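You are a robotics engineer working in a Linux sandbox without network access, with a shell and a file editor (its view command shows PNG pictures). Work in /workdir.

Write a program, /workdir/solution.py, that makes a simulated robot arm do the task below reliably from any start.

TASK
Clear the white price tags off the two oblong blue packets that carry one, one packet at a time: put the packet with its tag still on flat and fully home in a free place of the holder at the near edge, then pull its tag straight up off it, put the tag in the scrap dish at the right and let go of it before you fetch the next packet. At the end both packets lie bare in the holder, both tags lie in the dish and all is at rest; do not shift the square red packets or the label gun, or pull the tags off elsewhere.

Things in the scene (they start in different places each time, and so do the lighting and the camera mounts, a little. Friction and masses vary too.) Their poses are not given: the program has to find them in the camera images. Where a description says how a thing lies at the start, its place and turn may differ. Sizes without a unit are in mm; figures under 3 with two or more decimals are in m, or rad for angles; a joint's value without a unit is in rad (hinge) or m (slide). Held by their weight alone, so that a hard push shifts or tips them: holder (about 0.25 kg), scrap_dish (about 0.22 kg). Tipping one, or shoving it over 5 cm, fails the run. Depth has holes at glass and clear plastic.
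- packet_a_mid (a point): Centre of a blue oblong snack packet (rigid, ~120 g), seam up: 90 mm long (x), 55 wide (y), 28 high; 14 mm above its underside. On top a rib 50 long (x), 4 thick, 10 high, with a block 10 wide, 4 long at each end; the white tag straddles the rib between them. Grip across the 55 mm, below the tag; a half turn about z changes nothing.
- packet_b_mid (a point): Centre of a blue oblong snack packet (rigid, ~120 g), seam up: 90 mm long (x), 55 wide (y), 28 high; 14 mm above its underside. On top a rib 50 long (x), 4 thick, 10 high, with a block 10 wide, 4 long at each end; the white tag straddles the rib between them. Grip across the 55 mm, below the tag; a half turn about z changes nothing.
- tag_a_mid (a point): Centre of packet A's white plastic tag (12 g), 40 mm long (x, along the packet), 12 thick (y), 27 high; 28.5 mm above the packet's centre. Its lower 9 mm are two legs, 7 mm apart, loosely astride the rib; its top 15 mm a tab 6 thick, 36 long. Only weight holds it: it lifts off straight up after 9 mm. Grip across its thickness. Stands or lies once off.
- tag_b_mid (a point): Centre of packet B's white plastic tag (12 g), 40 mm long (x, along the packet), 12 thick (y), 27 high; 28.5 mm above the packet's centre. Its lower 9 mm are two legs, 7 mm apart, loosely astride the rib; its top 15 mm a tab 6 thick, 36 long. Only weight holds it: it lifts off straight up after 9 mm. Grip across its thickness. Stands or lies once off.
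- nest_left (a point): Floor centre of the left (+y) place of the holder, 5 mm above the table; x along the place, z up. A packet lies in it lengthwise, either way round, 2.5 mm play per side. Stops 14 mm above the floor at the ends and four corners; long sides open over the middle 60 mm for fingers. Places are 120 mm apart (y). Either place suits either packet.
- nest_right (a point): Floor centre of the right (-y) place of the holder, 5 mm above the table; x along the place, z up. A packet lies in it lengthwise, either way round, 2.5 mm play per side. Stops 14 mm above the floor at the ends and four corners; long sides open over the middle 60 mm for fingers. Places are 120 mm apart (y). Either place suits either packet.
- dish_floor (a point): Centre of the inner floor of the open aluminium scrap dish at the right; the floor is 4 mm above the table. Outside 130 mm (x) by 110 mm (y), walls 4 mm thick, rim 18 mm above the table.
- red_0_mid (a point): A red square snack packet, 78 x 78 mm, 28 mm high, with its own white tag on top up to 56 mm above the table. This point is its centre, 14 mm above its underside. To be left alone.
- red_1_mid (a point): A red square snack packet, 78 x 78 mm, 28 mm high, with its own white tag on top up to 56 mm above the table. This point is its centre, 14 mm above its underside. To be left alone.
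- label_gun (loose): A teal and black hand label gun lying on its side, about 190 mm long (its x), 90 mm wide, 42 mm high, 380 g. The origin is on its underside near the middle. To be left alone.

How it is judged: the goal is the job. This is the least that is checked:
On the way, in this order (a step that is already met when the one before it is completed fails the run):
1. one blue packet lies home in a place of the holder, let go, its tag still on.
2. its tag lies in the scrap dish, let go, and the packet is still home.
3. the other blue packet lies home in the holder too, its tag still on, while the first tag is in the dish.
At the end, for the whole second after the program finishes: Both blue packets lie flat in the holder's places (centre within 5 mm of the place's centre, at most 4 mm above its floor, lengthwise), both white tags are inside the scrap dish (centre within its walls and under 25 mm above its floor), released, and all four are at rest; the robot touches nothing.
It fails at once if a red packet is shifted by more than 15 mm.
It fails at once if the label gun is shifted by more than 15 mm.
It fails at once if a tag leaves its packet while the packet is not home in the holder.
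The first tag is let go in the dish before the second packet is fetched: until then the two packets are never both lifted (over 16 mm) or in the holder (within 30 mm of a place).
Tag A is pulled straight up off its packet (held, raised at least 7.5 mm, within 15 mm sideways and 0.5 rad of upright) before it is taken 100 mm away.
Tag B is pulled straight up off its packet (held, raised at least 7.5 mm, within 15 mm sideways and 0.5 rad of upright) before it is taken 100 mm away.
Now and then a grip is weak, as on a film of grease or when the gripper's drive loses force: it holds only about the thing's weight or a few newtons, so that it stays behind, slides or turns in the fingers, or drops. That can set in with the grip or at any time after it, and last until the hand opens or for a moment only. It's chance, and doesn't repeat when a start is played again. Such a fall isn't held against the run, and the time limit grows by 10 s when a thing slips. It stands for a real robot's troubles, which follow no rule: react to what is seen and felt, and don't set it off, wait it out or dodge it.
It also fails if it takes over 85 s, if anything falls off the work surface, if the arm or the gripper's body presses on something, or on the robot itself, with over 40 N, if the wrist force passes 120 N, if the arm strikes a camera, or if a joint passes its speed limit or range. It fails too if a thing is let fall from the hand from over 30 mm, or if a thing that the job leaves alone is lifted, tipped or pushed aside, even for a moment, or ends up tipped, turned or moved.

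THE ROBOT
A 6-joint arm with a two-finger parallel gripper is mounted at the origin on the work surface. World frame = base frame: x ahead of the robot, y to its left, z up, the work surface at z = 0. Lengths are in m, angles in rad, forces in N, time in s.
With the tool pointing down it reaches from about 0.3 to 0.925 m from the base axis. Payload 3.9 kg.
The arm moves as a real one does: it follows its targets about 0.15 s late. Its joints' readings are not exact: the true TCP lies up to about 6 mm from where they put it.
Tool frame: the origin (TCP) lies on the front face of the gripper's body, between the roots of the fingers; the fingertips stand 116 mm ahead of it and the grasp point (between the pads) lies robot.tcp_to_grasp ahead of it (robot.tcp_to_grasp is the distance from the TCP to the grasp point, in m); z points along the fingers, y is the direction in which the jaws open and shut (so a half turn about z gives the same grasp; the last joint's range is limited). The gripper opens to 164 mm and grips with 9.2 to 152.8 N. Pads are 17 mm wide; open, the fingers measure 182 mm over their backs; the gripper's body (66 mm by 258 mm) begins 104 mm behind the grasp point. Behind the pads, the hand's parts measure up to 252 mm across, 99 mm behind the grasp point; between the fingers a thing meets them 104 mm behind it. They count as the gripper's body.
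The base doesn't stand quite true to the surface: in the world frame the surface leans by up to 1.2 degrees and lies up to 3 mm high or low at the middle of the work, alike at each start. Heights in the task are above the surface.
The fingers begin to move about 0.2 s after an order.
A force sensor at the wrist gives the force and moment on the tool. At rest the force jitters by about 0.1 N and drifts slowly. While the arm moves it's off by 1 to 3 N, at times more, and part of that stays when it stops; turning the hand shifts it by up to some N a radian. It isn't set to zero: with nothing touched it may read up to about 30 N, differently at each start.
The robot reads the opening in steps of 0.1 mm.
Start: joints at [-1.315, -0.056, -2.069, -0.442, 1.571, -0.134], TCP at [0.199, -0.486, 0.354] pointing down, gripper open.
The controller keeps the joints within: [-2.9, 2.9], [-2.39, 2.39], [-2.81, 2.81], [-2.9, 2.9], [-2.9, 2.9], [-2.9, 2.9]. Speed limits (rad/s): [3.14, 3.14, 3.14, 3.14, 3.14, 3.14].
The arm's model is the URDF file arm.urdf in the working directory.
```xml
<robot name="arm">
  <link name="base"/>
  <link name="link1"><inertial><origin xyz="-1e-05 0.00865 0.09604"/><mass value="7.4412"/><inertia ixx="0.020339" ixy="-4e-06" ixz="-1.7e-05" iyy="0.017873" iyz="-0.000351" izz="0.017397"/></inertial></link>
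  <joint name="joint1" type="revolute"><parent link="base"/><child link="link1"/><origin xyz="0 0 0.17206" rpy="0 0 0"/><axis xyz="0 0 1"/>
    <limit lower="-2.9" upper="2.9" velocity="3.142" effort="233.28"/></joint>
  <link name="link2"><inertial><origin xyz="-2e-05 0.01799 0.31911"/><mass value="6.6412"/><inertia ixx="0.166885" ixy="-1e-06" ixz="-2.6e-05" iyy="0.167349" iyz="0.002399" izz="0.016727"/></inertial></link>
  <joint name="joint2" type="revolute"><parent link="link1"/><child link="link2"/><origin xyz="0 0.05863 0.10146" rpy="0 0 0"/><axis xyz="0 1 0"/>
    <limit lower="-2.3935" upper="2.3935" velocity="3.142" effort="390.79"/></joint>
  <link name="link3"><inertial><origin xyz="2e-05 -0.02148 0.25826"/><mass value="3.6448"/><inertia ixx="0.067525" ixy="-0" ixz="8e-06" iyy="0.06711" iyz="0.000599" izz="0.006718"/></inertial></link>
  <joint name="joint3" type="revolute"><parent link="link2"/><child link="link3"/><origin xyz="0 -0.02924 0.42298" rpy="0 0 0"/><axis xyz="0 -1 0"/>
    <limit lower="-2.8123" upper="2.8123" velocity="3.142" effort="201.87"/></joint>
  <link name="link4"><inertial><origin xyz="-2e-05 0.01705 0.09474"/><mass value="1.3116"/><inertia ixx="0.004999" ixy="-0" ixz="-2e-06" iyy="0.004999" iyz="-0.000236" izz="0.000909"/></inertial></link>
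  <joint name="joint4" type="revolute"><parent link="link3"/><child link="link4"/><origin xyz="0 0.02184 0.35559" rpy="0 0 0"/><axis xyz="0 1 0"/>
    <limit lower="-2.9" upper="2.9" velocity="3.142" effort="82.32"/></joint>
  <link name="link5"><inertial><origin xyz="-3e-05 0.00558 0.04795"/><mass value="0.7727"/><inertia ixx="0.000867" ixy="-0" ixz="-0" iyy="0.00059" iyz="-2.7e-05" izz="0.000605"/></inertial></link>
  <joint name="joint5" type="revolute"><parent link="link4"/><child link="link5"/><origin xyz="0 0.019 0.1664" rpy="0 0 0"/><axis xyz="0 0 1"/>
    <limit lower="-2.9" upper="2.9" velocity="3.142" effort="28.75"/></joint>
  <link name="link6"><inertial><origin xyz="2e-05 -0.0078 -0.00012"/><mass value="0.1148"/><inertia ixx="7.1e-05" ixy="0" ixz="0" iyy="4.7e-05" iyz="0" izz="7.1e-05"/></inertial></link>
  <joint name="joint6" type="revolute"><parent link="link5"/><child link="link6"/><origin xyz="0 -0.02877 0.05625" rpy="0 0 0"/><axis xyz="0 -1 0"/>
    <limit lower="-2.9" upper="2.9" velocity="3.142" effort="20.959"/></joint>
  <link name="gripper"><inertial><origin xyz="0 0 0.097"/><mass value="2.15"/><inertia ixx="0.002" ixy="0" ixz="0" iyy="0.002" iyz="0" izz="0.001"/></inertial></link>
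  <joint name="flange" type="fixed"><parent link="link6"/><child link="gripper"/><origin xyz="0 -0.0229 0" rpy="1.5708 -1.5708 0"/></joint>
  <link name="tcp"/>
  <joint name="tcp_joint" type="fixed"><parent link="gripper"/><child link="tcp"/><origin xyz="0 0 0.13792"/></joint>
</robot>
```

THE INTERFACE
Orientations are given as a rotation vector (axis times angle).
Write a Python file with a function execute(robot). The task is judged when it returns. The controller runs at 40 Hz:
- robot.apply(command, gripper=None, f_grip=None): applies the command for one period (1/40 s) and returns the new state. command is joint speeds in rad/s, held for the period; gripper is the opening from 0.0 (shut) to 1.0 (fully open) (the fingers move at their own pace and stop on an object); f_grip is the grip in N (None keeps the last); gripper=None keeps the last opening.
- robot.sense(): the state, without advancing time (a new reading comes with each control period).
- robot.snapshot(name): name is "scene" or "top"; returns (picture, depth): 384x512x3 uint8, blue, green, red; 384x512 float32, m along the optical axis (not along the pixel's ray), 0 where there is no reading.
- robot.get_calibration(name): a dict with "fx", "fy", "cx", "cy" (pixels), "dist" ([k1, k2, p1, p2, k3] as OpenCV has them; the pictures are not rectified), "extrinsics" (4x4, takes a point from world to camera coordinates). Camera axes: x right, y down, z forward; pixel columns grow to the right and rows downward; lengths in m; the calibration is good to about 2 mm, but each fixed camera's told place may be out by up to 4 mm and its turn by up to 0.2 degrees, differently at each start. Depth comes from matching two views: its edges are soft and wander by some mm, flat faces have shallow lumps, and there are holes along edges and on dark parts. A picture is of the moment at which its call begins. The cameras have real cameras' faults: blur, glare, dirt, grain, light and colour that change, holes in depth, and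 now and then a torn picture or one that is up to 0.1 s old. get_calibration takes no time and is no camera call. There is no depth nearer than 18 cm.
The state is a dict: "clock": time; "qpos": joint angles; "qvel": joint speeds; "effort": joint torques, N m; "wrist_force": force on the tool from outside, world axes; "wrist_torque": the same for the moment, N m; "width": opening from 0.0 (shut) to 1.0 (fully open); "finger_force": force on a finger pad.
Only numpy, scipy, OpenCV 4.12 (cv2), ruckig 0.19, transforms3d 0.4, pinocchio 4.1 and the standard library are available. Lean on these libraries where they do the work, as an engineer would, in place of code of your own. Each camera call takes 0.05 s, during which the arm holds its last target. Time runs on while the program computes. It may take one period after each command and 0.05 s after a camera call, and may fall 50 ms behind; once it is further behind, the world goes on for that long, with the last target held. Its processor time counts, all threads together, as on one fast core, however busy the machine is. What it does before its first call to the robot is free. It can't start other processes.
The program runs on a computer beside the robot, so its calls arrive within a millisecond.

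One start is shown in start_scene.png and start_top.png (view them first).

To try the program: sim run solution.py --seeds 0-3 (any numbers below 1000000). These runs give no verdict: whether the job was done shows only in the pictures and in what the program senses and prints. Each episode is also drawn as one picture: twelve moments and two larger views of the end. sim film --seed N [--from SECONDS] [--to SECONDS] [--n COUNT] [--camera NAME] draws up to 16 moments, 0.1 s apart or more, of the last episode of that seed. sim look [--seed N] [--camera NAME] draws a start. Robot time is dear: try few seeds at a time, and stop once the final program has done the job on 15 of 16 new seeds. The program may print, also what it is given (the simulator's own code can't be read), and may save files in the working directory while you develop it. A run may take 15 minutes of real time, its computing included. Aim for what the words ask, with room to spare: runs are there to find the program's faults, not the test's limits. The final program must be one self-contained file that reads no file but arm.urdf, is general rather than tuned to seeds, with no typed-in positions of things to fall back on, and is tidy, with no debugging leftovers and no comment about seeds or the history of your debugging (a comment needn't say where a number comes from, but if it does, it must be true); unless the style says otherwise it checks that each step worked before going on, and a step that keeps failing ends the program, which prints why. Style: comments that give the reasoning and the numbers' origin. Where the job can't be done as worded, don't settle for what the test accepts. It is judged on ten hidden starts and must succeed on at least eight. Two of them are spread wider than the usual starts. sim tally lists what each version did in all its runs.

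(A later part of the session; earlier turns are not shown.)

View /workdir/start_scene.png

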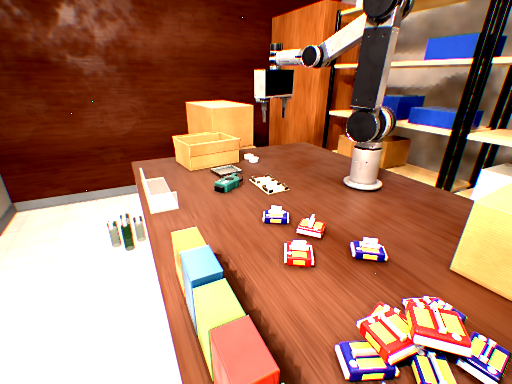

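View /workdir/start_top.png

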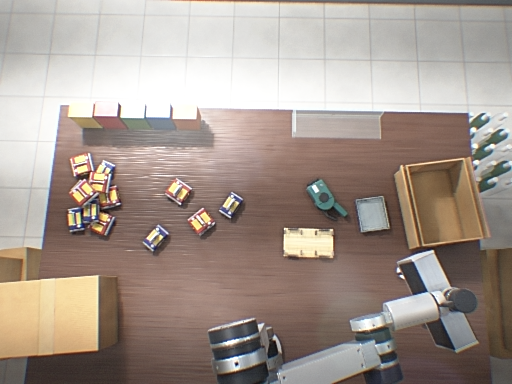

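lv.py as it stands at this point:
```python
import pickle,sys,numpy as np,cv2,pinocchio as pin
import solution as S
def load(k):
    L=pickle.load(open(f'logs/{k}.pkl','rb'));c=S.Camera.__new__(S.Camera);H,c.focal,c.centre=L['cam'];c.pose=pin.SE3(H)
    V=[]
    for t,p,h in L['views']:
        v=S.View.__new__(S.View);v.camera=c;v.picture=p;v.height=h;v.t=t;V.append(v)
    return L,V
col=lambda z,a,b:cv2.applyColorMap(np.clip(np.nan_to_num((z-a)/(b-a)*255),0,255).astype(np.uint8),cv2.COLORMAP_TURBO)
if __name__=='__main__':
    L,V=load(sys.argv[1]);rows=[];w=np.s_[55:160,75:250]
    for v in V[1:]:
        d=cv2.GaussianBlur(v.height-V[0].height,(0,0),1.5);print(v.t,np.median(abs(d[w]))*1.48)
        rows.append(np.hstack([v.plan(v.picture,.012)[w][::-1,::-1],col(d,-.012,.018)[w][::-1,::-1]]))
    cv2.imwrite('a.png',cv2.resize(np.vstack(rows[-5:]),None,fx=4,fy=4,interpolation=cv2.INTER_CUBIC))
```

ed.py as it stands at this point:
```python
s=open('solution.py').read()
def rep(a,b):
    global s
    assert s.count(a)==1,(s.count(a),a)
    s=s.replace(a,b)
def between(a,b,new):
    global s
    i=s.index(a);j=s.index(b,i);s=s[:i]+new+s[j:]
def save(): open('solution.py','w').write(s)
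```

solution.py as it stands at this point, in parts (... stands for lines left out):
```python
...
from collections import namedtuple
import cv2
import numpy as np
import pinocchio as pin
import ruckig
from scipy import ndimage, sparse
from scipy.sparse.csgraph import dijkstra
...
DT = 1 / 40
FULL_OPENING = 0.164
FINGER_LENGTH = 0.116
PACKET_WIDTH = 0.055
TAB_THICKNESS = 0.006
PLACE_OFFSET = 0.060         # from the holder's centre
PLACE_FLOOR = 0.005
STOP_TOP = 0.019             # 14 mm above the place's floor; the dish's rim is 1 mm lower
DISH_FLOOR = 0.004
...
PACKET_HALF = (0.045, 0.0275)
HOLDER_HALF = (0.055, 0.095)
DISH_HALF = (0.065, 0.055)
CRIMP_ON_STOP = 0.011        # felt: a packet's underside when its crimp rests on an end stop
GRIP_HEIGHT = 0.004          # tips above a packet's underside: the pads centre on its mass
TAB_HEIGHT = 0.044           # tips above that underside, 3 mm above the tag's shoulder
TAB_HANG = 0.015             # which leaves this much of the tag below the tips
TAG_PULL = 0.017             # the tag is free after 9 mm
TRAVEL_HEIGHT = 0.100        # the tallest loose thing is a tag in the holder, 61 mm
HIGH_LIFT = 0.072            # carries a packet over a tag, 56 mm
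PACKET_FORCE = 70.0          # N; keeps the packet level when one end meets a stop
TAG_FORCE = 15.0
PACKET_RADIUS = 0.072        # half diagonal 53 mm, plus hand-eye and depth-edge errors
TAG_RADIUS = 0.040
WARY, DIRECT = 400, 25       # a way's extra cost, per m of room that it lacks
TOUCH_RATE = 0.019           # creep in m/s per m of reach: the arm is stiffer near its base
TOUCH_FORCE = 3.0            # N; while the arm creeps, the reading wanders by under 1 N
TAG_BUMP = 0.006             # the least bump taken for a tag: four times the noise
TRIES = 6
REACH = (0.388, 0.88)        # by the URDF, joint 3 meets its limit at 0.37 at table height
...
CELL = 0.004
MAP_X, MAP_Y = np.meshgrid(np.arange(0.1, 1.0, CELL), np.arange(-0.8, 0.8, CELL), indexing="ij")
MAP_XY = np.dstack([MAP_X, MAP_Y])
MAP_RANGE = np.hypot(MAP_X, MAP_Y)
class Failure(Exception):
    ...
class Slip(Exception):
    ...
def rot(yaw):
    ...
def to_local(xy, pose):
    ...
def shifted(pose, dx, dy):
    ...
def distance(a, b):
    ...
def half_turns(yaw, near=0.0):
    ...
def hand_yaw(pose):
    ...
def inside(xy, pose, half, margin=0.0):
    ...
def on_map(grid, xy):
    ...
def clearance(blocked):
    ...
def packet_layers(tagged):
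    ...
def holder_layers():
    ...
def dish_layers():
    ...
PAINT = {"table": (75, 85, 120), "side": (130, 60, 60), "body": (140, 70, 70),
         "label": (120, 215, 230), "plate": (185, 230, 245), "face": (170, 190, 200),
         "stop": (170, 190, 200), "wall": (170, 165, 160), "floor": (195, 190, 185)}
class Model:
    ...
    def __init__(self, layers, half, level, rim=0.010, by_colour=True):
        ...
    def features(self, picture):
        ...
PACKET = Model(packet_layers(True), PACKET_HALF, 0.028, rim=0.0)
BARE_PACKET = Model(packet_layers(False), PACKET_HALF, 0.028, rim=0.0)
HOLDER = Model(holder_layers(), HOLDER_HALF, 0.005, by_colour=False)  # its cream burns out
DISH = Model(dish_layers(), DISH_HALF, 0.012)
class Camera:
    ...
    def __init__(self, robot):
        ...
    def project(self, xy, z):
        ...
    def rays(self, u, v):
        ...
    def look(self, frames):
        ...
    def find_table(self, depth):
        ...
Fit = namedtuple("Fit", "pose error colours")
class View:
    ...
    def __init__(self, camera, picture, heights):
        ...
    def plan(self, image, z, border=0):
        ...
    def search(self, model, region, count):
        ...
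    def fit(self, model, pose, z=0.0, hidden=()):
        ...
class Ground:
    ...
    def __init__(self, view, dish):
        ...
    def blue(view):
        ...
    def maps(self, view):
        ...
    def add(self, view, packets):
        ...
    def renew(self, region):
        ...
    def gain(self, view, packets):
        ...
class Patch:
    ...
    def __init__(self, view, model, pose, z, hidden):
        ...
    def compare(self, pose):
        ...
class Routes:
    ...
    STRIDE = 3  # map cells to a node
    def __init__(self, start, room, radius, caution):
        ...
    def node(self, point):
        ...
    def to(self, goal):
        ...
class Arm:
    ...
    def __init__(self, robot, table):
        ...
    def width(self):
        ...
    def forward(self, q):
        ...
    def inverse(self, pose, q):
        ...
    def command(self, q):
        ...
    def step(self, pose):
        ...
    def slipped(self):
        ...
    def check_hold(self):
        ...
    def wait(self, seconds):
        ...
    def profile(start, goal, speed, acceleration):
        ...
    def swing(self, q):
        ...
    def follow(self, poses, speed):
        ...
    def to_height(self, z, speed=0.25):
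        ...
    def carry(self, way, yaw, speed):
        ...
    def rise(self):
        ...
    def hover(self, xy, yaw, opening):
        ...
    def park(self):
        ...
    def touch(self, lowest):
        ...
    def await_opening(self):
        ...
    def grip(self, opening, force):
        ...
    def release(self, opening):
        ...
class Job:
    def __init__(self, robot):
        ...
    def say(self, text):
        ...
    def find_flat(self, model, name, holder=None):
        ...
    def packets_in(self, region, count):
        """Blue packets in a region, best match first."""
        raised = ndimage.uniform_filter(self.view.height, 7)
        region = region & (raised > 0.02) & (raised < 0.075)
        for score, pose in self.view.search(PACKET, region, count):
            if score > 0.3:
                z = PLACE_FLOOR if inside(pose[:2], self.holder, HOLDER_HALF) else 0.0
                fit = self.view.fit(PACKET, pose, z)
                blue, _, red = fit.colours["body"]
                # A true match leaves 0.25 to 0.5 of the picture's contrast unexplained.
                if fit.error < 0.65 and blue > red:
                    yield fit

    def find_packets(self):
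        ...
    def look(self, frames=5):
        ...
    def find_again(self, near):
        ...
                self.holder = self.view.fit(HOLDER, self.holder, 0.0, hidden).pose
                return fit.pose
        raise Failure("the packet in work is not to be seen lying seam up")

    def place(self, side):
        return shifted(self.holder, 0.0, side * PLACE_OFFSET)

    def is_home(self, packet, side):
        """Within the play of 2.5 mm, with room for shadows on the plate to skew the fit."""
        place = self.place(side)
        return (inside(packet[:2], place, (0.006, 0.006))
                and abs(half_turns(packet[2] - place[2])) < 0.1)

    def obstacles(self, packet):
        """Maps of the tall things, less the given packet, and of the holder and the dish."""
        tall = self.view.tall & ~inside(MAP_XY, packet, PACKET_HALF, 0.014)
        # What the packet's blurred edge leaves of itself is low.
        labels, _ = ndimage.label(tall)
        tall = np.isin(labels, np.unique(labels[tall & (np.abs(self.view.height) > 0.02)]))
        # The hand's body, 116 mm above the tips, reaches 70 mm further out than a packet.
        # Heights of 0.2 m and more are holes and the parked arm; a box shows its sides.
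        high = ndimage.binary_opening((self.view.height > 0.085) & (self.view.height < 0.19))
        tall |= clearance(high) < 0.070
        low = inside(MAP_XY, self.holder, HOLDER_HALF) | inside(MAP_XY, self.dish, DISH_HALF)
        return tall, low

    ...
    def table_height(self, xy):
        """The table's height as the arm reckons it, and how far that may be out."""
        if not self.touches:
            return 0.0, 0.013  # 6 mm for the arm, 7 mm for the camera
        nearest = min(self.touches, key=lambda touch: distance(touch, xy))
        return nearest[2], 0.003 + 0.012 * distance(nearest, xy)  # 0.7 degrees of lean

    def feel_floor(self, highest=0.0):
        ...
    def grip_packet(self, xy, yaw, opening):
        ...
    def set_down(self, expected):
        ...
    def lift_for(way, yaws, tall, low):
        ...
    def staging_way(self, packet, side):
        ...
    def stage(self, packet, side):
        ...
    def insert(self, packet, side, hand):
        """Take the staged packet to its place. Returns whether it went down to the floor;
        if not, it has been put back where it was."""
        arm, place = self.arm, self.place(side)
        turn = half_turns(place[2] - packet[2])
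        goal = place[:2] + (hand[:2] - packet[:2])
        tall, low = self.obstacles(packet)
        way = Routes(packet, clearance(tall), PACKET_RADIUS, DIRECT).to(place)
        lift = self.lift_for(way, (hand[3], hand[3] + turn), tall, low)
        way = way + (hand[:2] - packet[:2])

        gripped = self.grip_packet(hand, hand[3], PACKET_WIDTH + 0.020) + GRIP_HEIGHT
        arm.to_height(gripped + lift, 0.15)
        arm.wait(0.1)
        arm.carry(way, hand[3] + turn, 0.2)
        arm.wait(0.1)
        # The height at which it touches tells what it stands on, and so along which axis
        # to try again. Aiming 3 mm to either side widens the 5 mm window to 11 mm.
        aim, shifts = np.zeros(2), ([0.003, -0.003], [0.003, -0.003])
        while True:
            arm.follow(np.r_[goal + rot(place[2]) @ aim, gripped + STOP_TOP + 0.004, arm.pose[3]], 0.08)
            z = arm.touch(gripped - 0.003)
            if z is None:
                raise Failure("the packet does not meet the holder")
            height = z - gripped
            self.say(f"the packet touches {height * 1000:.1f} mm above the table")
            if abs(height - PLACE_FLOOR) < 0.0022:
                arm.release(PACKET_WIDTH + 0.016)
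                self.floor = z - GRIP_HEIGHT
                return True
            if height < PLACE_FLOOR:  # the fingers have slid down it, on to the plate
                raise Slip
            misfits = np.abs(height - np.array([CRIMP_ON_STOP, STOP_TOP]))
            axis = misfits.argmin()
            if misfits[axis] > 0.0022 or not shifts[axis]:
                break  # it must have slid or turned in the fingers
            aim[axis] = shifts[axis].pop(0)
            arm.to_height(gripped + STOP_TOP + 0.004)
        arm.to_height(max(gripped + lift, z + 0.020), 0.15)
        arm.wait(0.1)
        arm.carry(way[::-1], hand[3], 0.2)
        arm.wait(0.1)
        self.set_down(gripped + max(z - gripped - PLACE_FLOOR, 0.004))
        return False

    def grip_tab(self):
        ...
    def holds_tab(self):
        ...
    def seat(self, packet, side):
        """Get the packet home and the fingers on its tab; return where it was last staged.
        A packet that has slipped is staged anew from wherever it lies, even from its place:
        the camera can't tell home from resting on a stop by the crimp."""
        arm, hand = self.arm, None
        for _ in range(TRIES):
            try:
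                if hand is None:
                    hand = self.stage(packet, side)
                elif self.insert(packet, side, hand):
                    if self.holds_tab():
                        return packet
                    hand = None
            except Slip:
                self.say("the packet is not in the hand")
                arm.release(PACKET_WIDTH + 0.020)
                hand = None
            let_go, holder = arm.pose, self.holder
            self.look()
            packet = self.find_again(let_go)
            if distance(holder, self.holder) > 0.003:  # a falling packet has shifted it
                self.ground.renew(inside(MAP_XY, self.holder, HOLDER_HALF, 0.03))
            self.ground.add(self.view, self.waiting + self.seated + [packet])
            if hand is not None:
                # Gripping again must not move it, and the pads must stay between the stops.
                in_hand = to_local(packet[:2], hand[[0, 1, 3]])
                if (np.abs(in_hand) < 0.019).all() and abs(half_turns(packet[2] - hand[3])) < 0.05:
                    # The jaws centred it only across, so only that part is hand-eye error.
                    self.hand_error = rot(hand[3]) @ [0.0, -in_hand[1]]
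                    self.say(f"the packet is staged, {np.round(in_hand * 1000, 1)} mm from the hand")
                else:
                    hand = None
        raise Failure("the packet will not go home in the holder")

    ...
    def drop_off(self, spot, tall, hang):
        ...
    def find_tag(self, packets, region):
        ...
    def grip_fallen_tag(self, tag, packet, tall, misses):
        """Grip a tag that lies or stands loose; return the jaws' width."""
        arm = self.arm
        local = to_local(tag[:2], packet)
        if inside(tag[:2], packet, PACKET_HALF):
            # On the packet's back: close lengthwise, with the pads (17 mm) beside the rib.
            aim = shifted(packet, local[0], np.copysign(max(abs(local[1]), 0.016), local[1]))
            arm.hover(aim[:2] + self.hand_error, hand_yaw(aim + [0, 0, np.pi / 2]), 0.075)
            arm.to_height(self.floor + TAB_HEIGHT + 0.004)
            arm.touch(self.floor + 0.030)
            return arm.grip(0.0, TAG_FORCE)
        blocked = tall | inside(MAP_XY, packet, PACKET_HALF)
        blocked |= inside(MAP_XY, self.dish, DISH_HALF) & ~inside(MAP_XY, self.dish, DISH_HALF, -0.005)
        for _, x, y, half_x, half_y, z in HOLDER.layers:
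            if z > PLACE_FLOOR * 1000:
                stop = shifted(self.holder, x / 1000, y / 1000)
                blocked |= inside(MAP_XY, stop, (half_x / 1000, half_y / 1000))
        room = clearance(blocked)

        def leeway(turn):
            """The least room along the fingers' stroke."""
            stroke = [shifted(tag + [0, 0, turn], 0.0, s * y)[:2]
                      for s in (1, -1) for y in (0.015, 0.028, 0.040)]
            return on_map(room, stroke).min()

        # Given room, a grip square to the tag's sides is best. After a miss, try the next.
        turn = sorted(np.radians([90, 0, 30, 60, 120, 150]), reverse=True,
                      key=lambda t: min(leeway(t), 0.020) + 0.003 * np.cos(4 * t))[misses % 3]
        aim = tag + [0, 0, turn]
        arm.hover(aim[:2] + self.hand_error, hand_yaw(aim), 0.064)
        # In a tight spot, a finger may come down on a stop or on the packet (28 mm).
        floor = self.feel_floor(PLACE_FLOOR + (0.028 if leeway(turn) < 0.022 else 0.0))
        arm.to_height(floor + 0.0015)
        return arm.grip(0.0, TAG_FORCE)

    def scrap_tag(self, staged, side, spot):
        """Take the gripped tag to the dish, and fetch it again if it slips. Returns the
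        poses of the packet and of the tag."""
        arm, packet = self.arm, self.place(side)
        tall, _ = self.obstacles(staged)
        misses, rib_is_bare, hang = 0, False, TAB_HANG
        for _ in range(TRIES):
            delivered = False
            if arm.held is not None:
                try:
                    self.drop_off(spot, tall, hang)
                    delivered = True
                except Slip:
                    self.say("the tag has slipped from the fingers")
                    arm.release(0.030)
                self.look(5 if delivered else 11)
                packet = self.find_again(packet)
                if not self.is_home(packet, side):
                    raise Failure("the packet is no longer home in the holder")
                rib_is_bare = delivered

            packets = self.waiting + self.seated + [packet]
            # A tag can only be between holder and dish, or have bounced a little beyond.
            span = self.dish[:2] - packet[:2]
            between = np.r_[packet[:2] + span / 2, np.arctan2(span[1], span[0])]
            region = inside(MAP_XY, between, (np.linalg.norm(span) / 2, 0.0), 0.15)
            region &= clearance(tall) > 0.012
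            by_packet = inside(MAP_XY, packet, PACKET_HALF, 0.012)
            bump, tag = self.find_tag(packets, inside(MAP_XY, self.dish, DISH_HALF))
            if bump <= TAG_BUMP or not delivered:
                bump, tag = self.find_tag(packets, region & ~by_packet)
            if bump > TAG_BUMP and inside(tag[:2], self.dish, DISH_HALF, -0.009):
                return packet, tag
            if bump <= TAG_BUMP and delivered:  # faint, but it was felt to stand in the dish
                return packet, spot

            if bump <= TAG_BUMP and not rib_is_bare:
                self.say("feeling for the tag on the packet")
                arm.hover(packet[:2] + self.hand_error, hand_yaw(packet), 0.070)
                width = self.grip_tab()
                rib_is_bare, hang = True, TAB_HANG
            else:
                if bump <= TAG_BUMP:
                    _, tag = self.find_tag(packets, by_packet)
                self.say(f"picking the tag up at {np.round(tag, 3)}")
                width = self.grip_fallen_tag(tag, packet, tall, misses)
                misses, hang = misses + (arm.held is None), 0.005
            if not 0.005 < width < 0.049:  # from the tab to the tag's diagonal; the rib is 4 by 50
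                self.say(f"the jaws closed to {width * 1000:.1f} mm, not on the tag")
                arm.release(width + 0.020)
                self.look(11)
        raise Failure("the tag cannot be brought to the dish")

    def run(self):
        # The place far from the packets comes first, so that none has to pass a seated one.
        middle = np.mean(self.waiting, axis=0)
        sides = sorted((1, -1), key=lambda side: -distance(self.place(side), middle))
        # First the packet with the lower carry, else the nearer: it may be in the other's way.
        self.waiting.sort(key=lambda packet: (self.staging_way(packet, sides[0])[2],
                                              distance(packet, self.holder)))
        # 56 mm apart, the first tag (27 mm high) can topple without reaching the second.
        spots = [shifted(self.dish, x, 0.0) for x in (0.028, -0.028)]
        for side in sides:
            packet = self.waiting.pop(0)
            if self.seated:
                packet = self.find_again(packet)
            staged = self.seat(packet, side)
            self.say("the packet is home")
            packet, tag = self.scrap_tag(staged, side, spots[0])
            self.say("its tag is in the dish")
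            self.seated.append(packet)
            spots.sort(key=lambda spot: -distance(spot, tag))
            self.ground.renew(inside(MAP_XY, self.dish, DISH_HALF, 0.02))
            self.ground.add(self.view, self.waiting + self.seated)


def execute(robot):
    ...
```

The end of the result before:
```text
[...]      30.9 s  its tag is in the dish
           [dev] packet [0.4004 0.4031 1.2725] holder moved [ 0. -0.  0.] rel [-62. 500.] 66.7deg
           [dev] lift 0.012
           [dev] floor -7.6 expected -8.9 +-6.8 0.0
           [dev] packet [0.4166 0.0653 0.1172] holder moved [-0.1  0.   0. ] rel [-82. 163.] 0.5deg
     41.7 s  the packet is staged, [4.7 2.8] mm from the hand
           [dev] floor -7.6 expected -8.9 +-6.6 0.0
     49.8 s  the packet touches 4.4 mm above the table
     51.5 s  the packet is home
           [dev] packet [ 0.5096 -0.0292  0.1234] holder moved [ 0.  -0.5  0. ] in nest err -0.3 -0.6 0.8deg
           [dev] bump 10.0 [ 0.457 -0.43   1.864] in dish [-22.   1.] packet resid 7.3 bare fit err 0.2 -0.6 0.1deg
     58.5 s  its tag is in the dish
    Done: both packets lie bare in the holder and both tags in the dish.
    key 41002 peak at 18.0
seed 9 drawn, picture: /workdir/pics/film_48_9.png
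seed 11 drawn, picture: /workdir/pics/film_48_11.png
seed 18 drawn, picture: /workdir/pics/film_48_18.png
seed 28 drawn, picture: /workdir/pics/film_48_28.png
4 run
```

```bash
cd /workdir; python3 lv.py 21347; cat > o3.py <<'E'
import numpy as np,solution as S
from lv import load
from scipy import ndimage
L,V=load('21347');v=V[-1];h=L['job']['holder'];pl=S.shifted(h,0,-.06);print(pl)
reg=np.linalg.norm(S.MAP_XY-pl[:2],axis=-1)<.025
print(S.on_map(ndimage.uniform_filter(v.height,7),pl))
for a,p in v.search(S.PACKET,reg,1):
    f=v.fit(S.PACKET,p,.005);print(a,p,f.pose,f.error,f.colours['body'])
f=v.fit(S.PACKET,pl,.005);print(f.pose,f.error,f.colours['body'])
E
python3 o3.py
```

View /workdir/a.png

```text
11.625 0.0014685913
27.8 0.0015948362
[ 0.38929499 -0.25123935 -0.1691522 ]
0.031190408
0.6185035 [ 0.392      -0.252      -0.17453293] [ 0.39133458 -0.25196845 -0.17864861] 0.6705922300771074 [228.02973868 195.96304042 199.28829669]
[ 0.39013266 -0.25100066 -0.16920042] 0.6393982689030824 [229.87293046 198.84241795 202.2357861 ]
```

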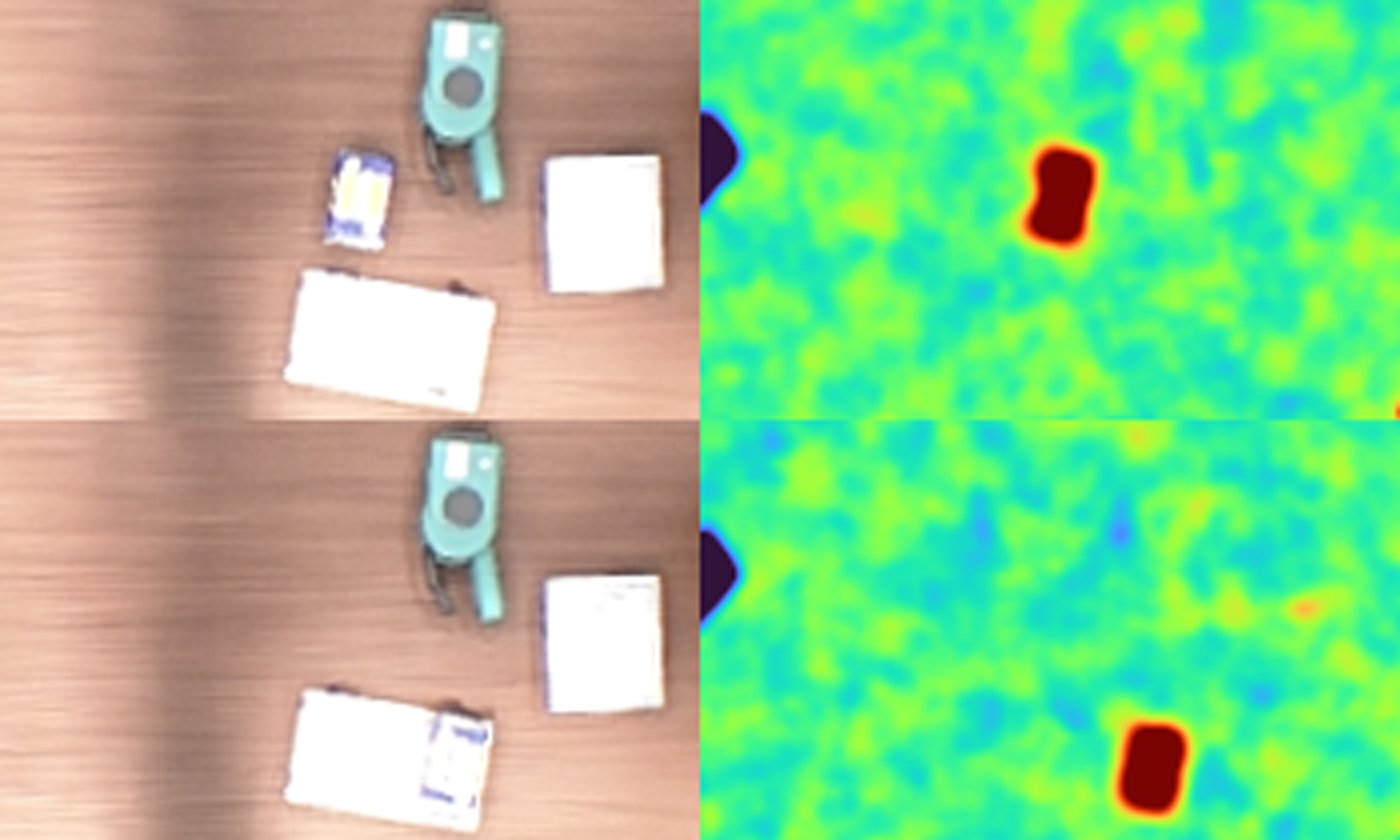

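```bash
cd /workdir; python3 - <<'E'
from ed import *
between("    def is_home(self","    def obstacles(",'''    def check_seated(self, place):
        """A seated packet was felt to be home; see that it has not left. Depth is used, as
        the packet can burn out against the bright plate."""
        rise = self.ground.gain(self.view, self.waiting + self.seated)[0]
        body = (rise > 0.018) & inside(MAP_XY, place, PACKET_HALF, 0.02)
        # 10 mm allows for the play, for the depth's wandering edges and for a fallen tag.
        if body.sum() * CELL ** 2 < 0.002 or distance(MAP_XY[body].mean(axis=0), place) > 0.010:
            raise Failure("the packet is no longer in its place in the holder")

''')
rep('''                packet = self.find_again(packet)
                if not self.is_home(packet, side):
                    raise Failure("the packet is no longer home in the holder")
''','''                self.check_seated(packet)
''')
rep('''Returns the
        poses of the packet and of the tag."""
        arm, packet = self.arm, self.place(side)
''','''Returns the
        tag's pose."""
        arm, packet, over_tab = self.arm, self.place(side), self.arm.pose
''')
rep("return packet, tag\n","return tag\n");rep("return packet, spot\n","return spot\n")
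rep("arm.hover(packet[:2] + self.hand_error, hand_yaw(packet), 0.070)","arm.hover(over_tab, over_tab[3], 0.070)")
rep("packet, tag = self.scrap_tag","tag = self.scrap_tag")
rep("self.seated.append(packet)","self.seated.append(self.place(side))")
rep("abs(local[1]), 0.016)","abs(local[1]), 0.017)")
rep('''                blue, _, red = fit.colours["body"]
                # A true match leaves 0.25 to 0.5 of the picture's contrast unexplained.
                if fit.error < 0.65 and blue > red:''','''                blue, green, red = fit.colours["body"]
                # A true match leaves 0.3 of the contrast unexplained, 0.7 if it is burnt out.
                if fit.error < 0.8 and blue > 1.05 * max(green, red):''')
rep("return 0.0, 0.013  # 6 mm for the arm, 7 mm for the camera","return 0.0, 0.016  # 6 mm for the arm, 10 mm for the camera and its depth")
rep('''        turn = half_turns(place[2] - packet[2])
''','''        # The packet's yaw is known about as well from the jaws as from the picture.
        turn = (half_turns(place[2] - packet[2]) + half_turns(place[2] - hand[3])) / 2
''')
rep("hand[3])) < 0.05","hand[3])) < 0.07")
save()
E
OMP_NUM_THREADS=1 python3 off.py | grep -c lift; python3 -m pyflakes solution.py; awk 'length>100' solution.py; sed -n '/^class Job/,$p' solution.py
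```

```text
30
        count = cv2.GaussianBlur(np.sum(np.array(depths) > 0, axis=0, dtype=np.float32), (0, 0), 0.8)
        a = np.concatenate([n.ravel() for n in (node[:-1], node[:, :-1], node[:-1, :-1], node[:-1, 1:])])
        b = np.concatenate([n.ravel() for n in (node[1:], node[:, 1:], node[1:, 1:], node[1:, :-1])])
            arm.follow(np.r_[goal + rot(place[2]) @ aim, gripped + STOP_TOP + 0.004, arm.pose[3]], 0.08)
                    self.say(f"the packet is staged, {np.round(in_hand * 1000, 1)} mm from the hand")
        blocked |= inside(MAP_XY, self.dish, DISH_HALF) & ~inside(MAP_XY, self.dish, DISH_HALF, -0.005)
class Job:
    def __init__(self, robot):
        self.robot = robot
        self.camera = Camera(robot)
        self.view = self.camera.look(7)
        self.arm = Arm(robot, self.camera.table)
        self.holder = self.find_flat(HOLDER, "holder")
        self.dish = self.find_flat(DISH, "scrap dish", self.holder)
        self.waiting = self.find_packets()
        self.seated = []                # poses of the packets that lie in the holder
        self.touches = []               # (x, y, z) at which the fingertips met the table
        self.hand_error = np.zeros(2)   # hand less camera position, as far as it is known
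        self.floor = None               # the place's floor, as felt through the packet
        self.ground = Ground(self.view, self.dish)
        self.ground.add(self.view, self.waiting)

    def say(self, text):
        print(f"{self.robot.sense()['clock']:5.1f} s  {text}")

    # ----- seeing -----

    def find_flat(self, model, name, holder=None):
        """The holder or the dish: the best match that has nothing tall on it."""
        region = (clearance(self.view.tall) > 0.045) & (MAP_RANGE > 0.3) & (MAP_RANGE < REACH[1])
        if holder is not None:
            region &= ~inside(MAP_XY, holder, HOLDER_HALF, 0.04)
        for score, pose in self.view.search(model, region, 1):
            if score > 0.35:
                return self.view.fit(model, self.view.fit(model, pose).pose).pose
        raise Failure(f"the {name} is not to be seen")

    def packets_in(self, region, count):
        """Blue packets in a region, best match first."""
        raised = ndimage.uniform_filter(self.view.height, 7)
        region = region & (raised > 0.02) & (raised < 0.075)
        for score, pose in self.view.search(PACKET, region, count):
            if score > 0.3:
                z = PLACE_FLOOR if inside(pose[:2], self.holder, HOLDER_HALF) else 0.0
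                fit = self.view.fit(PACKET, pose, z)
                blue, green, red = fit.colours["body"]
                # A true match leaves 0.3 of the contrast unexplained, 0.7 if it is burnt out.
                if fit.error < 0.8 and blue > 1.05 * max(green, red):
                    yield fit

    def find_packets(self):
        """The two blue packets with a tag. Those without one lie in a heap."""
        ranked = []
        for fit in self.packets_in((MAP_RANGE > 0.3) & (MAP_RANGE < 0.925), 7):
            around = (inside(MAP_XY, fit.pose, PACKET_HALF, 0.025)
                      & ~inside(MAP_XY, fit.pose, PACKET_HALF, 0.012))
            crowding = self.view.tall[around].mean()
            if crowding < 0.28:
                # A tag hides the blue beside the rib, which spoils the bare model's match.
                bare = Patch(self.view, BARE_PACKET, fit.pose, 0.0, ()).compare(fit.pose)[0].std()
                ranked.append((crowding + fit.error - (bare - fit.error), fit.pose))
        if len(ranked) < 2:
            raise Failure(f"{len(ranked)} tagged blue packets are to be seen, not two")
        return [pose for _, pose in sorted(ranked, key=lambda entry: entry[0])[:2]]

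    def look(self, frames=5):
        self.arm.park()
        self.view = self.camera.look(frames)

    def find_again(self, near):
        """The packet in work, near where it was let go or else wherever it has fallen."""
        for radius in (0.025, 0.25):
            region = np.linalg.norm(MAP_XY - near[:2], axis=-1) < radius
            for other in self.waiting + self.seated:
                region &= ~inside(MAP_XY, other, PACKET_HALF, 0.015)
            for fit in self.packets_in(region, 2):
                hidden = self.seated + [fit.pose]
                self.holder = self.view.fit(HOLDER, self.holder, 0.0, hidden).pose
                return fit.pose
        raise Failure("the packet in work is not to be seen lying seam up")

    def place(self, side):
        return shifted(self.holder, 0.0, side * PLACE_OFFSET)

    def check_seated(self, place):
        """A seated packet was felt to be home; see that it has not left. Depth is used, as
        the packet can burn out against the bright plate."""
        rise = self.ground.gain(self.view, self.waiting + self.seated)[0]
        body = (rise > 0.018) & inside(MAP_XY, place, PACKET_HALF, 0.02)
        # 10 mm allows for the play, for the depth's wandering edges and for a fallen tag.
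        if body.sum() * CELL ** 2 < 0.002 or distance(MAP_XY[body].mean(axis=0), place) > 0.010:
            raise Failure("the packet is no longer in its place in the holder")

    def obstacles(self, packet):
        """Maps of the tall things, less the given packet, and of the holder and the dish."""
        tall = self.view.tall & ~inside(MAP_XY, packet, PACKET_HALF, 0.014)
        # What the packet's blurred edge leaves of itself is low.
        labels, _ = ndimage.label(tall)
        tall = np.isin(labels, np.unique(labels[tall & (np.abs(self.view.height) > 0.02)]))
        # The hand's body, 116 mm above the tips, reaches 70 mm further out than a packet.
        # Heights of 0.2 m and more are holes and the parked arm; a box shows its sides.
        high = ndimage.binary_opening((self.view.height > 0.085) & (self.view.height < 0.19))
        tall |= clearance(high) < 0.070
        low = inside(MAP_XY, self.holder, HOLDER_HALF) | inside(MAP_XY, self.dish, DISH_HALF)
        return tall, low

    # ----- feeling -----

    def table_height(self, xy):
        """The table's height as the arm reckons it, and how far that may be out."""
        if not self.touches:
            return 0.0, 0.016  # 6 mm for the arm, 10 mm for the camera and its depth
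        nearest = min(self.touches, key=lambda touch: distance(touch, xy))
        return nearest[2], 0.003 + 0.012 * distance(nearest, xy)  # 0.7 degrees of lean

    def feel_floor(self, highest=0.0):
        """Touch down with open fingers, on the table or on what may stand `highest` on it."""
        arm = self.arm
        table, doubt = self.table_height(arm.pose)
        arm.to_height(table + doubt + highest)
        z = arm.touch(table - doubt - 0.006)
        if z is None:
            raise Failure("the fingers do not meet the table")
        if not highest:
            self.touches.append(np.r_[arm.pose[:2], z])
        return z

    # ----- packets -----

    def grip_packet(self, xy, yaw, opening):
        """Grip a packet just above the floor; return that floor's height."""
        arm = self.arm
        arm.hover(xy, yaw, opening)
        fingers = [shifted(np.r_[xy[:2], yaw], 0.0, s * (opening / 2 + 0.005))[:2] for s in (1, -1)]
        cramped = (inside(np.array(fingers), self.holder, HOLDER_HALF, 0.018).any()
                   or inside(np.array(fingers), self.dish, DISH_HALF, 0.018).any())
        floor = self.feel_floor(STOP_TOP if cramped else 0.0)
        arm.to_height(floor + GRIP_HEIGHT)
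        # Told to stop 6 mm short, the jaws grip with full force all the same, and cannot
        # snap shut on the tag should the packet slip out.
        width = arm.grip(PACKET_WIDTH - 0.006, PACKET_FORCE)
        if abs(width - PACKET_WIDTH) > 0.003:
            self.say(f"the jaws closed to {width * 1000:.1f} mm, not on a packet")
            raise Slip
        return floor

    def set_down(self, expected):
        """Lower the packet on to the table and let go; return the hand's pose."""
        arm = self.arm
        arm.to_height(min(arm.pose[2], expected), 0.08)
        if arm.touch(expected - 0.045) is None:
            raise Failure("the packet does not meet the table")
        arm.release(PACKET_WIDTH + 0.020)
        return arm.pose.copy()

    @staticmethod
    def lift_for(way, yaws, tall, low):
        """Carry no higher than the things beside the way demand, so that a fall is short."""
        outline = [(x, y) for x in (-0.045, -0.022, 0.022, 0.045) for y in (-0.0275, 0.0275)]
        outline += [(0.045, 0), (-0.045, 0), (0, 0.040), (0, -0.040)]  # ends, fingers' backs
        swept = np.vstack([xy + outline @ rot(yaw).T
                           for xy, yaw in zip(way, np.linspace(*yaws, len(way)))])
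        if on_map(clearance(tall), swept).min() < 0.022:
            return HIGH_LIFT
        if on_map(clearance(low), swept).min() < 0.016:
            return STOP_TOP + 0.010
        return 0.012

    def staging_way(self, packet, side):
        """The way to a free spot close to the place, the yaw there, and the lift needed."""
        tall, low = self.obstacles(packet)
        room, tall_room = clearance(tall | low), clearance(tall)
        hops = Routes(self.place(side), tall_room, PACKET_RADIUS, DIRECT)
        reach = np.linalg.norm(hops.xy, axis=1)
        free = ((on_map(room, hops.xy) > PACKET_RADIUS)
                & (on_map(tall_room, hops.xy) > PACKET_RADIUS + 0.008)
                & (reach > REACH[0]) & (reach < REACH[1]))
        if not free.any():
            raise Failure("there is no room to set the packet down")
        # Try to get round everything, else over the low things only, else over anything.
        for space, caution in ((room, WARY), (tall_room, WARY), (tall_room, DIRECT)):
            routes = Routes(packet, space, PACKET_RADIUS, caution)
            # The error of the last hop grows with its length, so that weighs most.
            spot = hops.xy[np.where(free, hops.cost + 0.02 * routes.cost, np.inf).argmin()]
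            way, yaw = routes.to(spot), hand_yaw(np.r_[spot, self.holder[2]])
            lift = self.lift_for(way, (hand_yaw(packet), yaw), tall, low)
            if lift < HIGH_LIFT:
                break
        return way, yaw, lift

    def stage(self, packet, side):
        """Bring the packet beside the holder, in line with it; return the hand's last pose."""
        arm = self.arm
        way, yaw, lift = self.staging_way(packet, side)
        # Camera and arm may be out by over 10 mm, so open 20 mm wider on each side, or
        # split the gap to a neighbour evenly about the finger (9 mm thick).
        sides = [shifted(packet, 0.0, s * PACKET_HALF[1])[:2] for s in (1, -1)]
        gap = on_map(clearance(self.obstacles(packet)[0]), sides).min()
        opening = PACKET_WIDTH + np.clip(gap - 0.009, 0.024, 0.040)
        self.grip_packet(packet[:2] + self.hand_error, hand_yaw(packet), opening)
        gripped = arm.pose[2]
        arm.to_height(gripped + lift, 0.15)
        arm.wait(0.1)
        arm.carry(way + self.hand_error, yaw, 0.3)
        arm.wait(0.1)
        return self.set_down(gripped + 0.003 + 0.012 * distance(way[0], way[-1]))

    def insert(self, packet, side, hand):
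        """Take the staged packet to its place. Returns whether it went down to the floor;
        if not, it has been put back where it was."""
        arm, place = self.arm, self.place(side)
        # The packet's yaw is known about as well from the jaws as from the picture.
        turn = (half_turns(place[2] - packet[2]) + half_turns(place[2] - hand[3])) / 2
        goal = place[:2] + (hand[:2] - packet[:2])
        tall, low = self.obstacles(packet)
        way = Routes(packet, clearance(tall), PACKET_RADIUS, DIRECT).to(place)
        lift = self.lift_for(way, (hand[3], hand[3] + turn), tall, low)
        way = way + (hand[:2] - packet[:2])

        gripped = self.grip_packet(hand, hand[3], PACKET_WIDTH + 0.020) + GRIP_HEIGHT
        arm.to_height(gripped + lift, 0.15)
        arm.wait(0.1)
        arm.carry(way, hand[3] + turn, 0.2)
        arm.wait(0.1)
        # The height at which it touches tells what it stands on, and so along which axis
        # to try again. Aiming 3 mm to either side widens the 5 mm window to 11 mm.
        aim, shifts = np.zeros(2), ([0.003, -0.003], [0.003, -0.003])
        while True:
            arm.follow(np.r_[goal + rot(place[2]) @ aim, gripped + STOP_TOP + 0.004, arm.pose[3]], 0.08)
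            z = arm.touch(gripped - 0.003)
            if z is None:
                raise Failure("the packet does not meet the holder")
            height = z - gripped
            self.say(f"the packet touches {height * 1000:.1f} mm above the table")
            if abs(height - PLACE_FLOOR) < 0.0022:
                arm.release(PACKET_WIDTH + 0.016)
                self.floor = z - GRIP_HEIGHT
                return True
            if height < PLACE_FLOOR:  # the fingers have slid down it, on to the plate
                raise Slip
            misfits = np.abs(height - np.array([CRIMP_ON_STOP, STOP_TOP]))
            axis = misfits.argmin()
            if misfits[axis] > 0.0022 or not shifts[axis]:
                break  # it must have slid or turned in the fingers
            aim[axis] = shifts[axis].pop(0)
            arm.to_height(gripped + STOP_TOP + 0.004)
        arm.to_height(max(gripped + lift, z + 0.020), 0.15)
        arm.wait(0.1)
        arm.carry(way[::-1], hand[3], 0.2)
        arm.wait(0.1)
        self.set_down(gripped + max(z - gripped - PLACE_FLOOR, 0.004))
        return False

    def grip_tab(self):
        """Close the jaws at the height of the tag's tab; return their width."""
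        self.arm.to_height(self.floor + TAB_HEIGHT)
        self.arm.wait(0.1)
        return self.arm.grip(0.0, TAG_FORCE)

    def holds_tab(self):
        """A packet that had tilted on being let go would bring the tag's thicker part
        between the fingers."""
        width = self.grip_tab()
        if abs(width - TAB_THICKNESS) < 0.002:
            return True
        self.say(f"the jaws closed to {width * 1000:.1f} mm, not on the tab")
        self.arm.release(0.036)
        return False

    def seat(self, packet, side):
        """Get the packet home and the fingers on its tab; return where it was last staged.
        A packet that has slipped is staged anew from wherever it lies, even from its place:
        the camera can't tell home from resting on a stop by the crimp."""
        arm, hand = self.arm, None
        for _ in range(TRIES):
            try:
                if hand is None:
                    hand = self.stage(packet, side)
                elif self.insert(packet, side, hand):
                    if self.holds_tab():
                        return packet
                    hand = None
            except Slip:
                self.say("the packet is not in the hand")
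                arm.release(PACKET_WIDTH + 0.020)
                hand = None
            let_go, holder = arm.pose, self.holder
            self.look()
            packet = self.find_again(let_go)
            if distance(holder, self.holder) > 0.003:  # a falling packet has shifted it
                self.ground.renew(inside(MAP_XY, self.holder, HOLDER_HALF, 0.03))
            self.ground.add(self.view, self.waiting + self.seated + [packet])
            if hand is not None:
                # Gripping again must not move it, and the pads must stay between the stops.
                in_hand = to_local(packet[:2], hand[[0, 1, 3]])
                if (np.abs(in_hand) < 0.019).all() and abs(half_turns(packet[2] - hand[3])) < 0.07:
                    # The jaws centred it only across, so only that part is hand-eye error.
                    self.hand_error = rot(hand[3]) @ [0.0, -in_hand[1]]
                    self.say(f"the packet is staged, {np.round(in_hand * 1000, 1)} mm from the hand")
                else:
                    hand = None
        raise Failure("the packet will not go home in the holder")

    # ----- tags -----

    def drop_off(self, spot, tall, hang):
        """Lift the held tag straight up, then set it down in the dish and let go. It
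        reaches `hang` below the fingertips."""
        arm = self.arm
        # A tag held the wide way goes nearer the middle, so the fingers stay off the wall.
        along = to_local(spot[:2], self.dish)[0]
        along = np.copysign(min(abs(along), 0.037 - arm.width / 2), along)
        goal = shifted(self.dish, along, 0.0)[:2] + self.hand_error
        room = clearance(tall)
        way = Routes(arm.pose, room, TAG_RADIUS, WARY).to(goal)
        table, doubt = self.table_height(goal)
        # Over a tag (56 mm) where the way is tight, else over the stops and the rim.
        over = 0.068 if on_map(room, way).min() < TAG_RADIUS else STOP_TOP + 0.012
        arm.to_height(max(arm.pose[2] + TAG_PULL, table + hang + over), 0.08)
        arm.wait(0.15)
        # The jaws open along the dish's length, where the fingers have most room.
        arm.carry(way, hand_yaw(np.r_[goal, self.dish[2] + np.pi / 2]), 0.3)
        arm.wait(0.1)
        arm.to_height(table + DISH_FLOOR + hang + doubt + 0.002, 0.1)
        if arm.touch(table - doubt) is None:
            raise Failure("the tag does not meet the floor of the dish")
        arm.release(arm.width + 0.010)

    def find_tag(self, packets, region):
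        """The highest new bump in a region: its height, and the pose of a tag there."""
        rise, white = self.ground.gain(self.view, packets)
        peak = np.unravel_index(np.where(region, rise, -1).argmax(), rise.shape)
        near = np.linalg.norm(MAP_XY - MAP_XY[peak], axis=-1) < 0.032
        # Colour outlines it more sharply, unless it lies on something as bright as itself.
        clear = cv2.blur(white, (3, 3))[near].max() > 0.2
        shape = (white if clear else rise)[near]
        weights = np.clip(shape / max(np.percentile(shape, 95), 1e-6) - 0.4, 1e-6, 0.4)
        centre = np.average(MAP_XY[near], axis=0, weights=weights)
        axis = np.linalg.eigh(np.cov(MAP_XY[near].T, aweights=weights))[1][:, 1]
        return rise[peak], np.r_[centre, np.arctan2(axis[1], axis[0])]

    def grip_fallen_tag(self, tag, packet, tall, misses):
        """Grip a tag that lies or stands loose; return the jaws' width."""
        arm = self.arm
        local = to_local(tag[:2], packet)
        if inside(tag[:2], packet, PACKET_HALF):
            # On the packet's back: close lengthwise, with the pads (17 mm) beside the rib.
            aim = shifted(packet, local[0], np.copysign(max(abs(local[1]), 0.017), local[1]))
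            arm.hover(aim[:2] + self.hand_error, hand_yaw(aim + [0, 0, np.pi / 2]), 0.075)
            arm.to_height(self.floor + TAB_HEIGHT + 0.004)
            arm.touch(self.floor + 0.030)
            return arm.grip(0.0, TAG_FORCE)
        blocked = tall | inside(MAP_XY, packet, PACKET_HALF)
        blocked |= inside(MAP_XY, self.dish, DISH_HALF) & ~inside(MAP_XY, self.dish, DISH_HALF, -0.005)
        for _, x, y, half_x, half_y, z in HOLDER.layers:
            if z > PLACE_FLOOR * 1000:
                stop = shifted(self.holder, x / 1000, y / 1000)
                blocked |= inside(MAP_XY, stop, (half_x / 1000, half_y / 1000))
        room = clearance(blocked)

        def leeway(turn):
            """The least room along the fingers' stroke."""
            stroke = [shifted(tag + [0, 0, turn], 0.0, s * y)[:2]
                      for s in (1, -1) for y in (0.015, 0.028, 0.040)]
            return on_map(room, stroke).min()

        # Given room, a grip square to the tag's sides is best. After a miss, try the next.
        turn = sorted(np.radians([90, 0, 30, 60, 120, 150]), reverse=True,
                      key=lambda t: min(leeway(t), 0.020) + 0.003 * np.cos(4 * t))[misses % 3]
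        aim = tag + [0, 0, turn]
        arm.hover(aim[:2] + self.hand_error, hand_yaw(aim), 0.064)
        # In a tight spot, a finger may come down on a stop or on the packet (28 mm).
        floor = self.feel_floor(PLACE_FLOOR + (0.028 if leeway(turn) < 0.022 else 0.0))
        arm.to_height(floor + 0.0015)
        return arm.grip(0.0, TAG_FORCE)

    def scrap_tag(self, staged, side, spot):
        """Take the gripped tag to the dish, and fetch it again if it slips. Returns the
        tag's pose."""
        arm, packet, over_tab = self.arm, self.place(side), self.arm.pose
        tall, _ = self.obstacles(staged)
        misses, rib_is_bare, hang = 0, False, TAB_HANG
        for _ in range(TRIES):
            delivered = False
            if arm.held is not None:
                try:
                    self.drop_off(spot, tall, hang)
                    delivered = True
                except Slip:
                    self.say("the tag has slipped from the fingers")
                    arm.release(0.030)
                self.look(5 if delivered else 11)
                self.check_seated(packet)
                rib_is_bare = delivered

            packets = self.waiting + self.seated + [packet]
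            # A tag can only be between holder and dish, or have bounced a little beyond.
            span = self.dish[:2] - packet[:2]
            between = np.r_[packet[:2] + span / 2, np.arctan2(span[1], span[0])]
            region = inside(MAP_XY, between, (np.linalg.norm(span) / 2, 0.0), 0.15)
            region &= clearance(tall) > 0.012
            by_packet = inside(MAP_XY, packet, PACKET_HALF, 0.012)
            bump, tag = self.find_tag(packets, inside(MAP_XY, self.dish, DISH_HALF))
            if bump <= TAG_BUMP or not delivered:
                bump, tag = self.find_tag(packets, region & ~by_packet)
            if bump > TAG_BUMP and inside(tag[:2], self.dish, DISH_HALF, -0.009):
                return tag
            if bump <= TAG_BUMP and delivered:  # faint, but it was felt to stand in the dish
                return spot

            if bump <= TAG_BUMP and not rib_is_bare:
                self.say("feeling for the tag on the packet")
                arm.hover(over_tab, over_tab[3], 0.070)
                width = self.grip_tab()
                rib_is_bare, hang = True, TAB_HANG
            else:
                if bump <= TAG_BUMP:
                    _, tag = self.find_tag(packets, by_packet)
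                self.say(f"picking the tag up at {np.round(tag, 3)}")
                width = self.grip_fallen_tag(tag, packet, tall, misses)
                misses, hang = misses + (arm.held is None), 0.005
            if not 0.005 < width < 0.049:  # from the tab to the tag's diagonal; the rib is 4 by 50
                self.say(f"the jaws closed to {width * 1000:.1f} mm, not on the tag")
                arm.release(width + 0.020)
                self.look(11)
        raise Failure("the tag cannot be brought to the dish")

    def run(self):
        # The place far from the packets comes first, so that none has to pass a seated one.
        middle = np.mean(self.waiting, axis=0)
        sides = sorted((1, -1), key=lambda side: -distance(self.place(side), middle))
        # First the packet with the lower carry, else the nearer: it may be in the other's way.
        self.waiting.sort(key=lambda packet: (self.staging_way(packet, sides[0])[2],
                                              distance(packet, self.holder)))
        # 56 mm apart, the first tag (27 mm high) can topple without reaching the second.
        spots = [shifted(self.dish, x, 0.0) for x in (0.028, -0.028)]
        for side in sides:
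            packet = self.waiting.pop(0)
            if self.seated:
                packet = self.find_again(packet)
            staged = self.seat(packet, side)
            self.say("the packet is home")
            tag = self.scrap_tag(staged, side, spots[0])
            self.say("its tag is in the dish")
            self.seated.append(self.place(side))
            spots.sort(key=lambda spot: -distance(spot, tag))
            self.ground.renew(inside(MAP_XY, self.dish, DISH_HALF, 0.02))
            self.ground.add(self.view, self.waiting + self.seated)


def execute(robot):
    cv2.setNumThreads(1)  # all threads' time counts, so more only add overhead
    try:
        Job(robot).run()
        print("Done: both packets lie bare in the holder and both tags in the dish.")
    except Failure as reason:
        print(f"Stopped: {reason}.")
```

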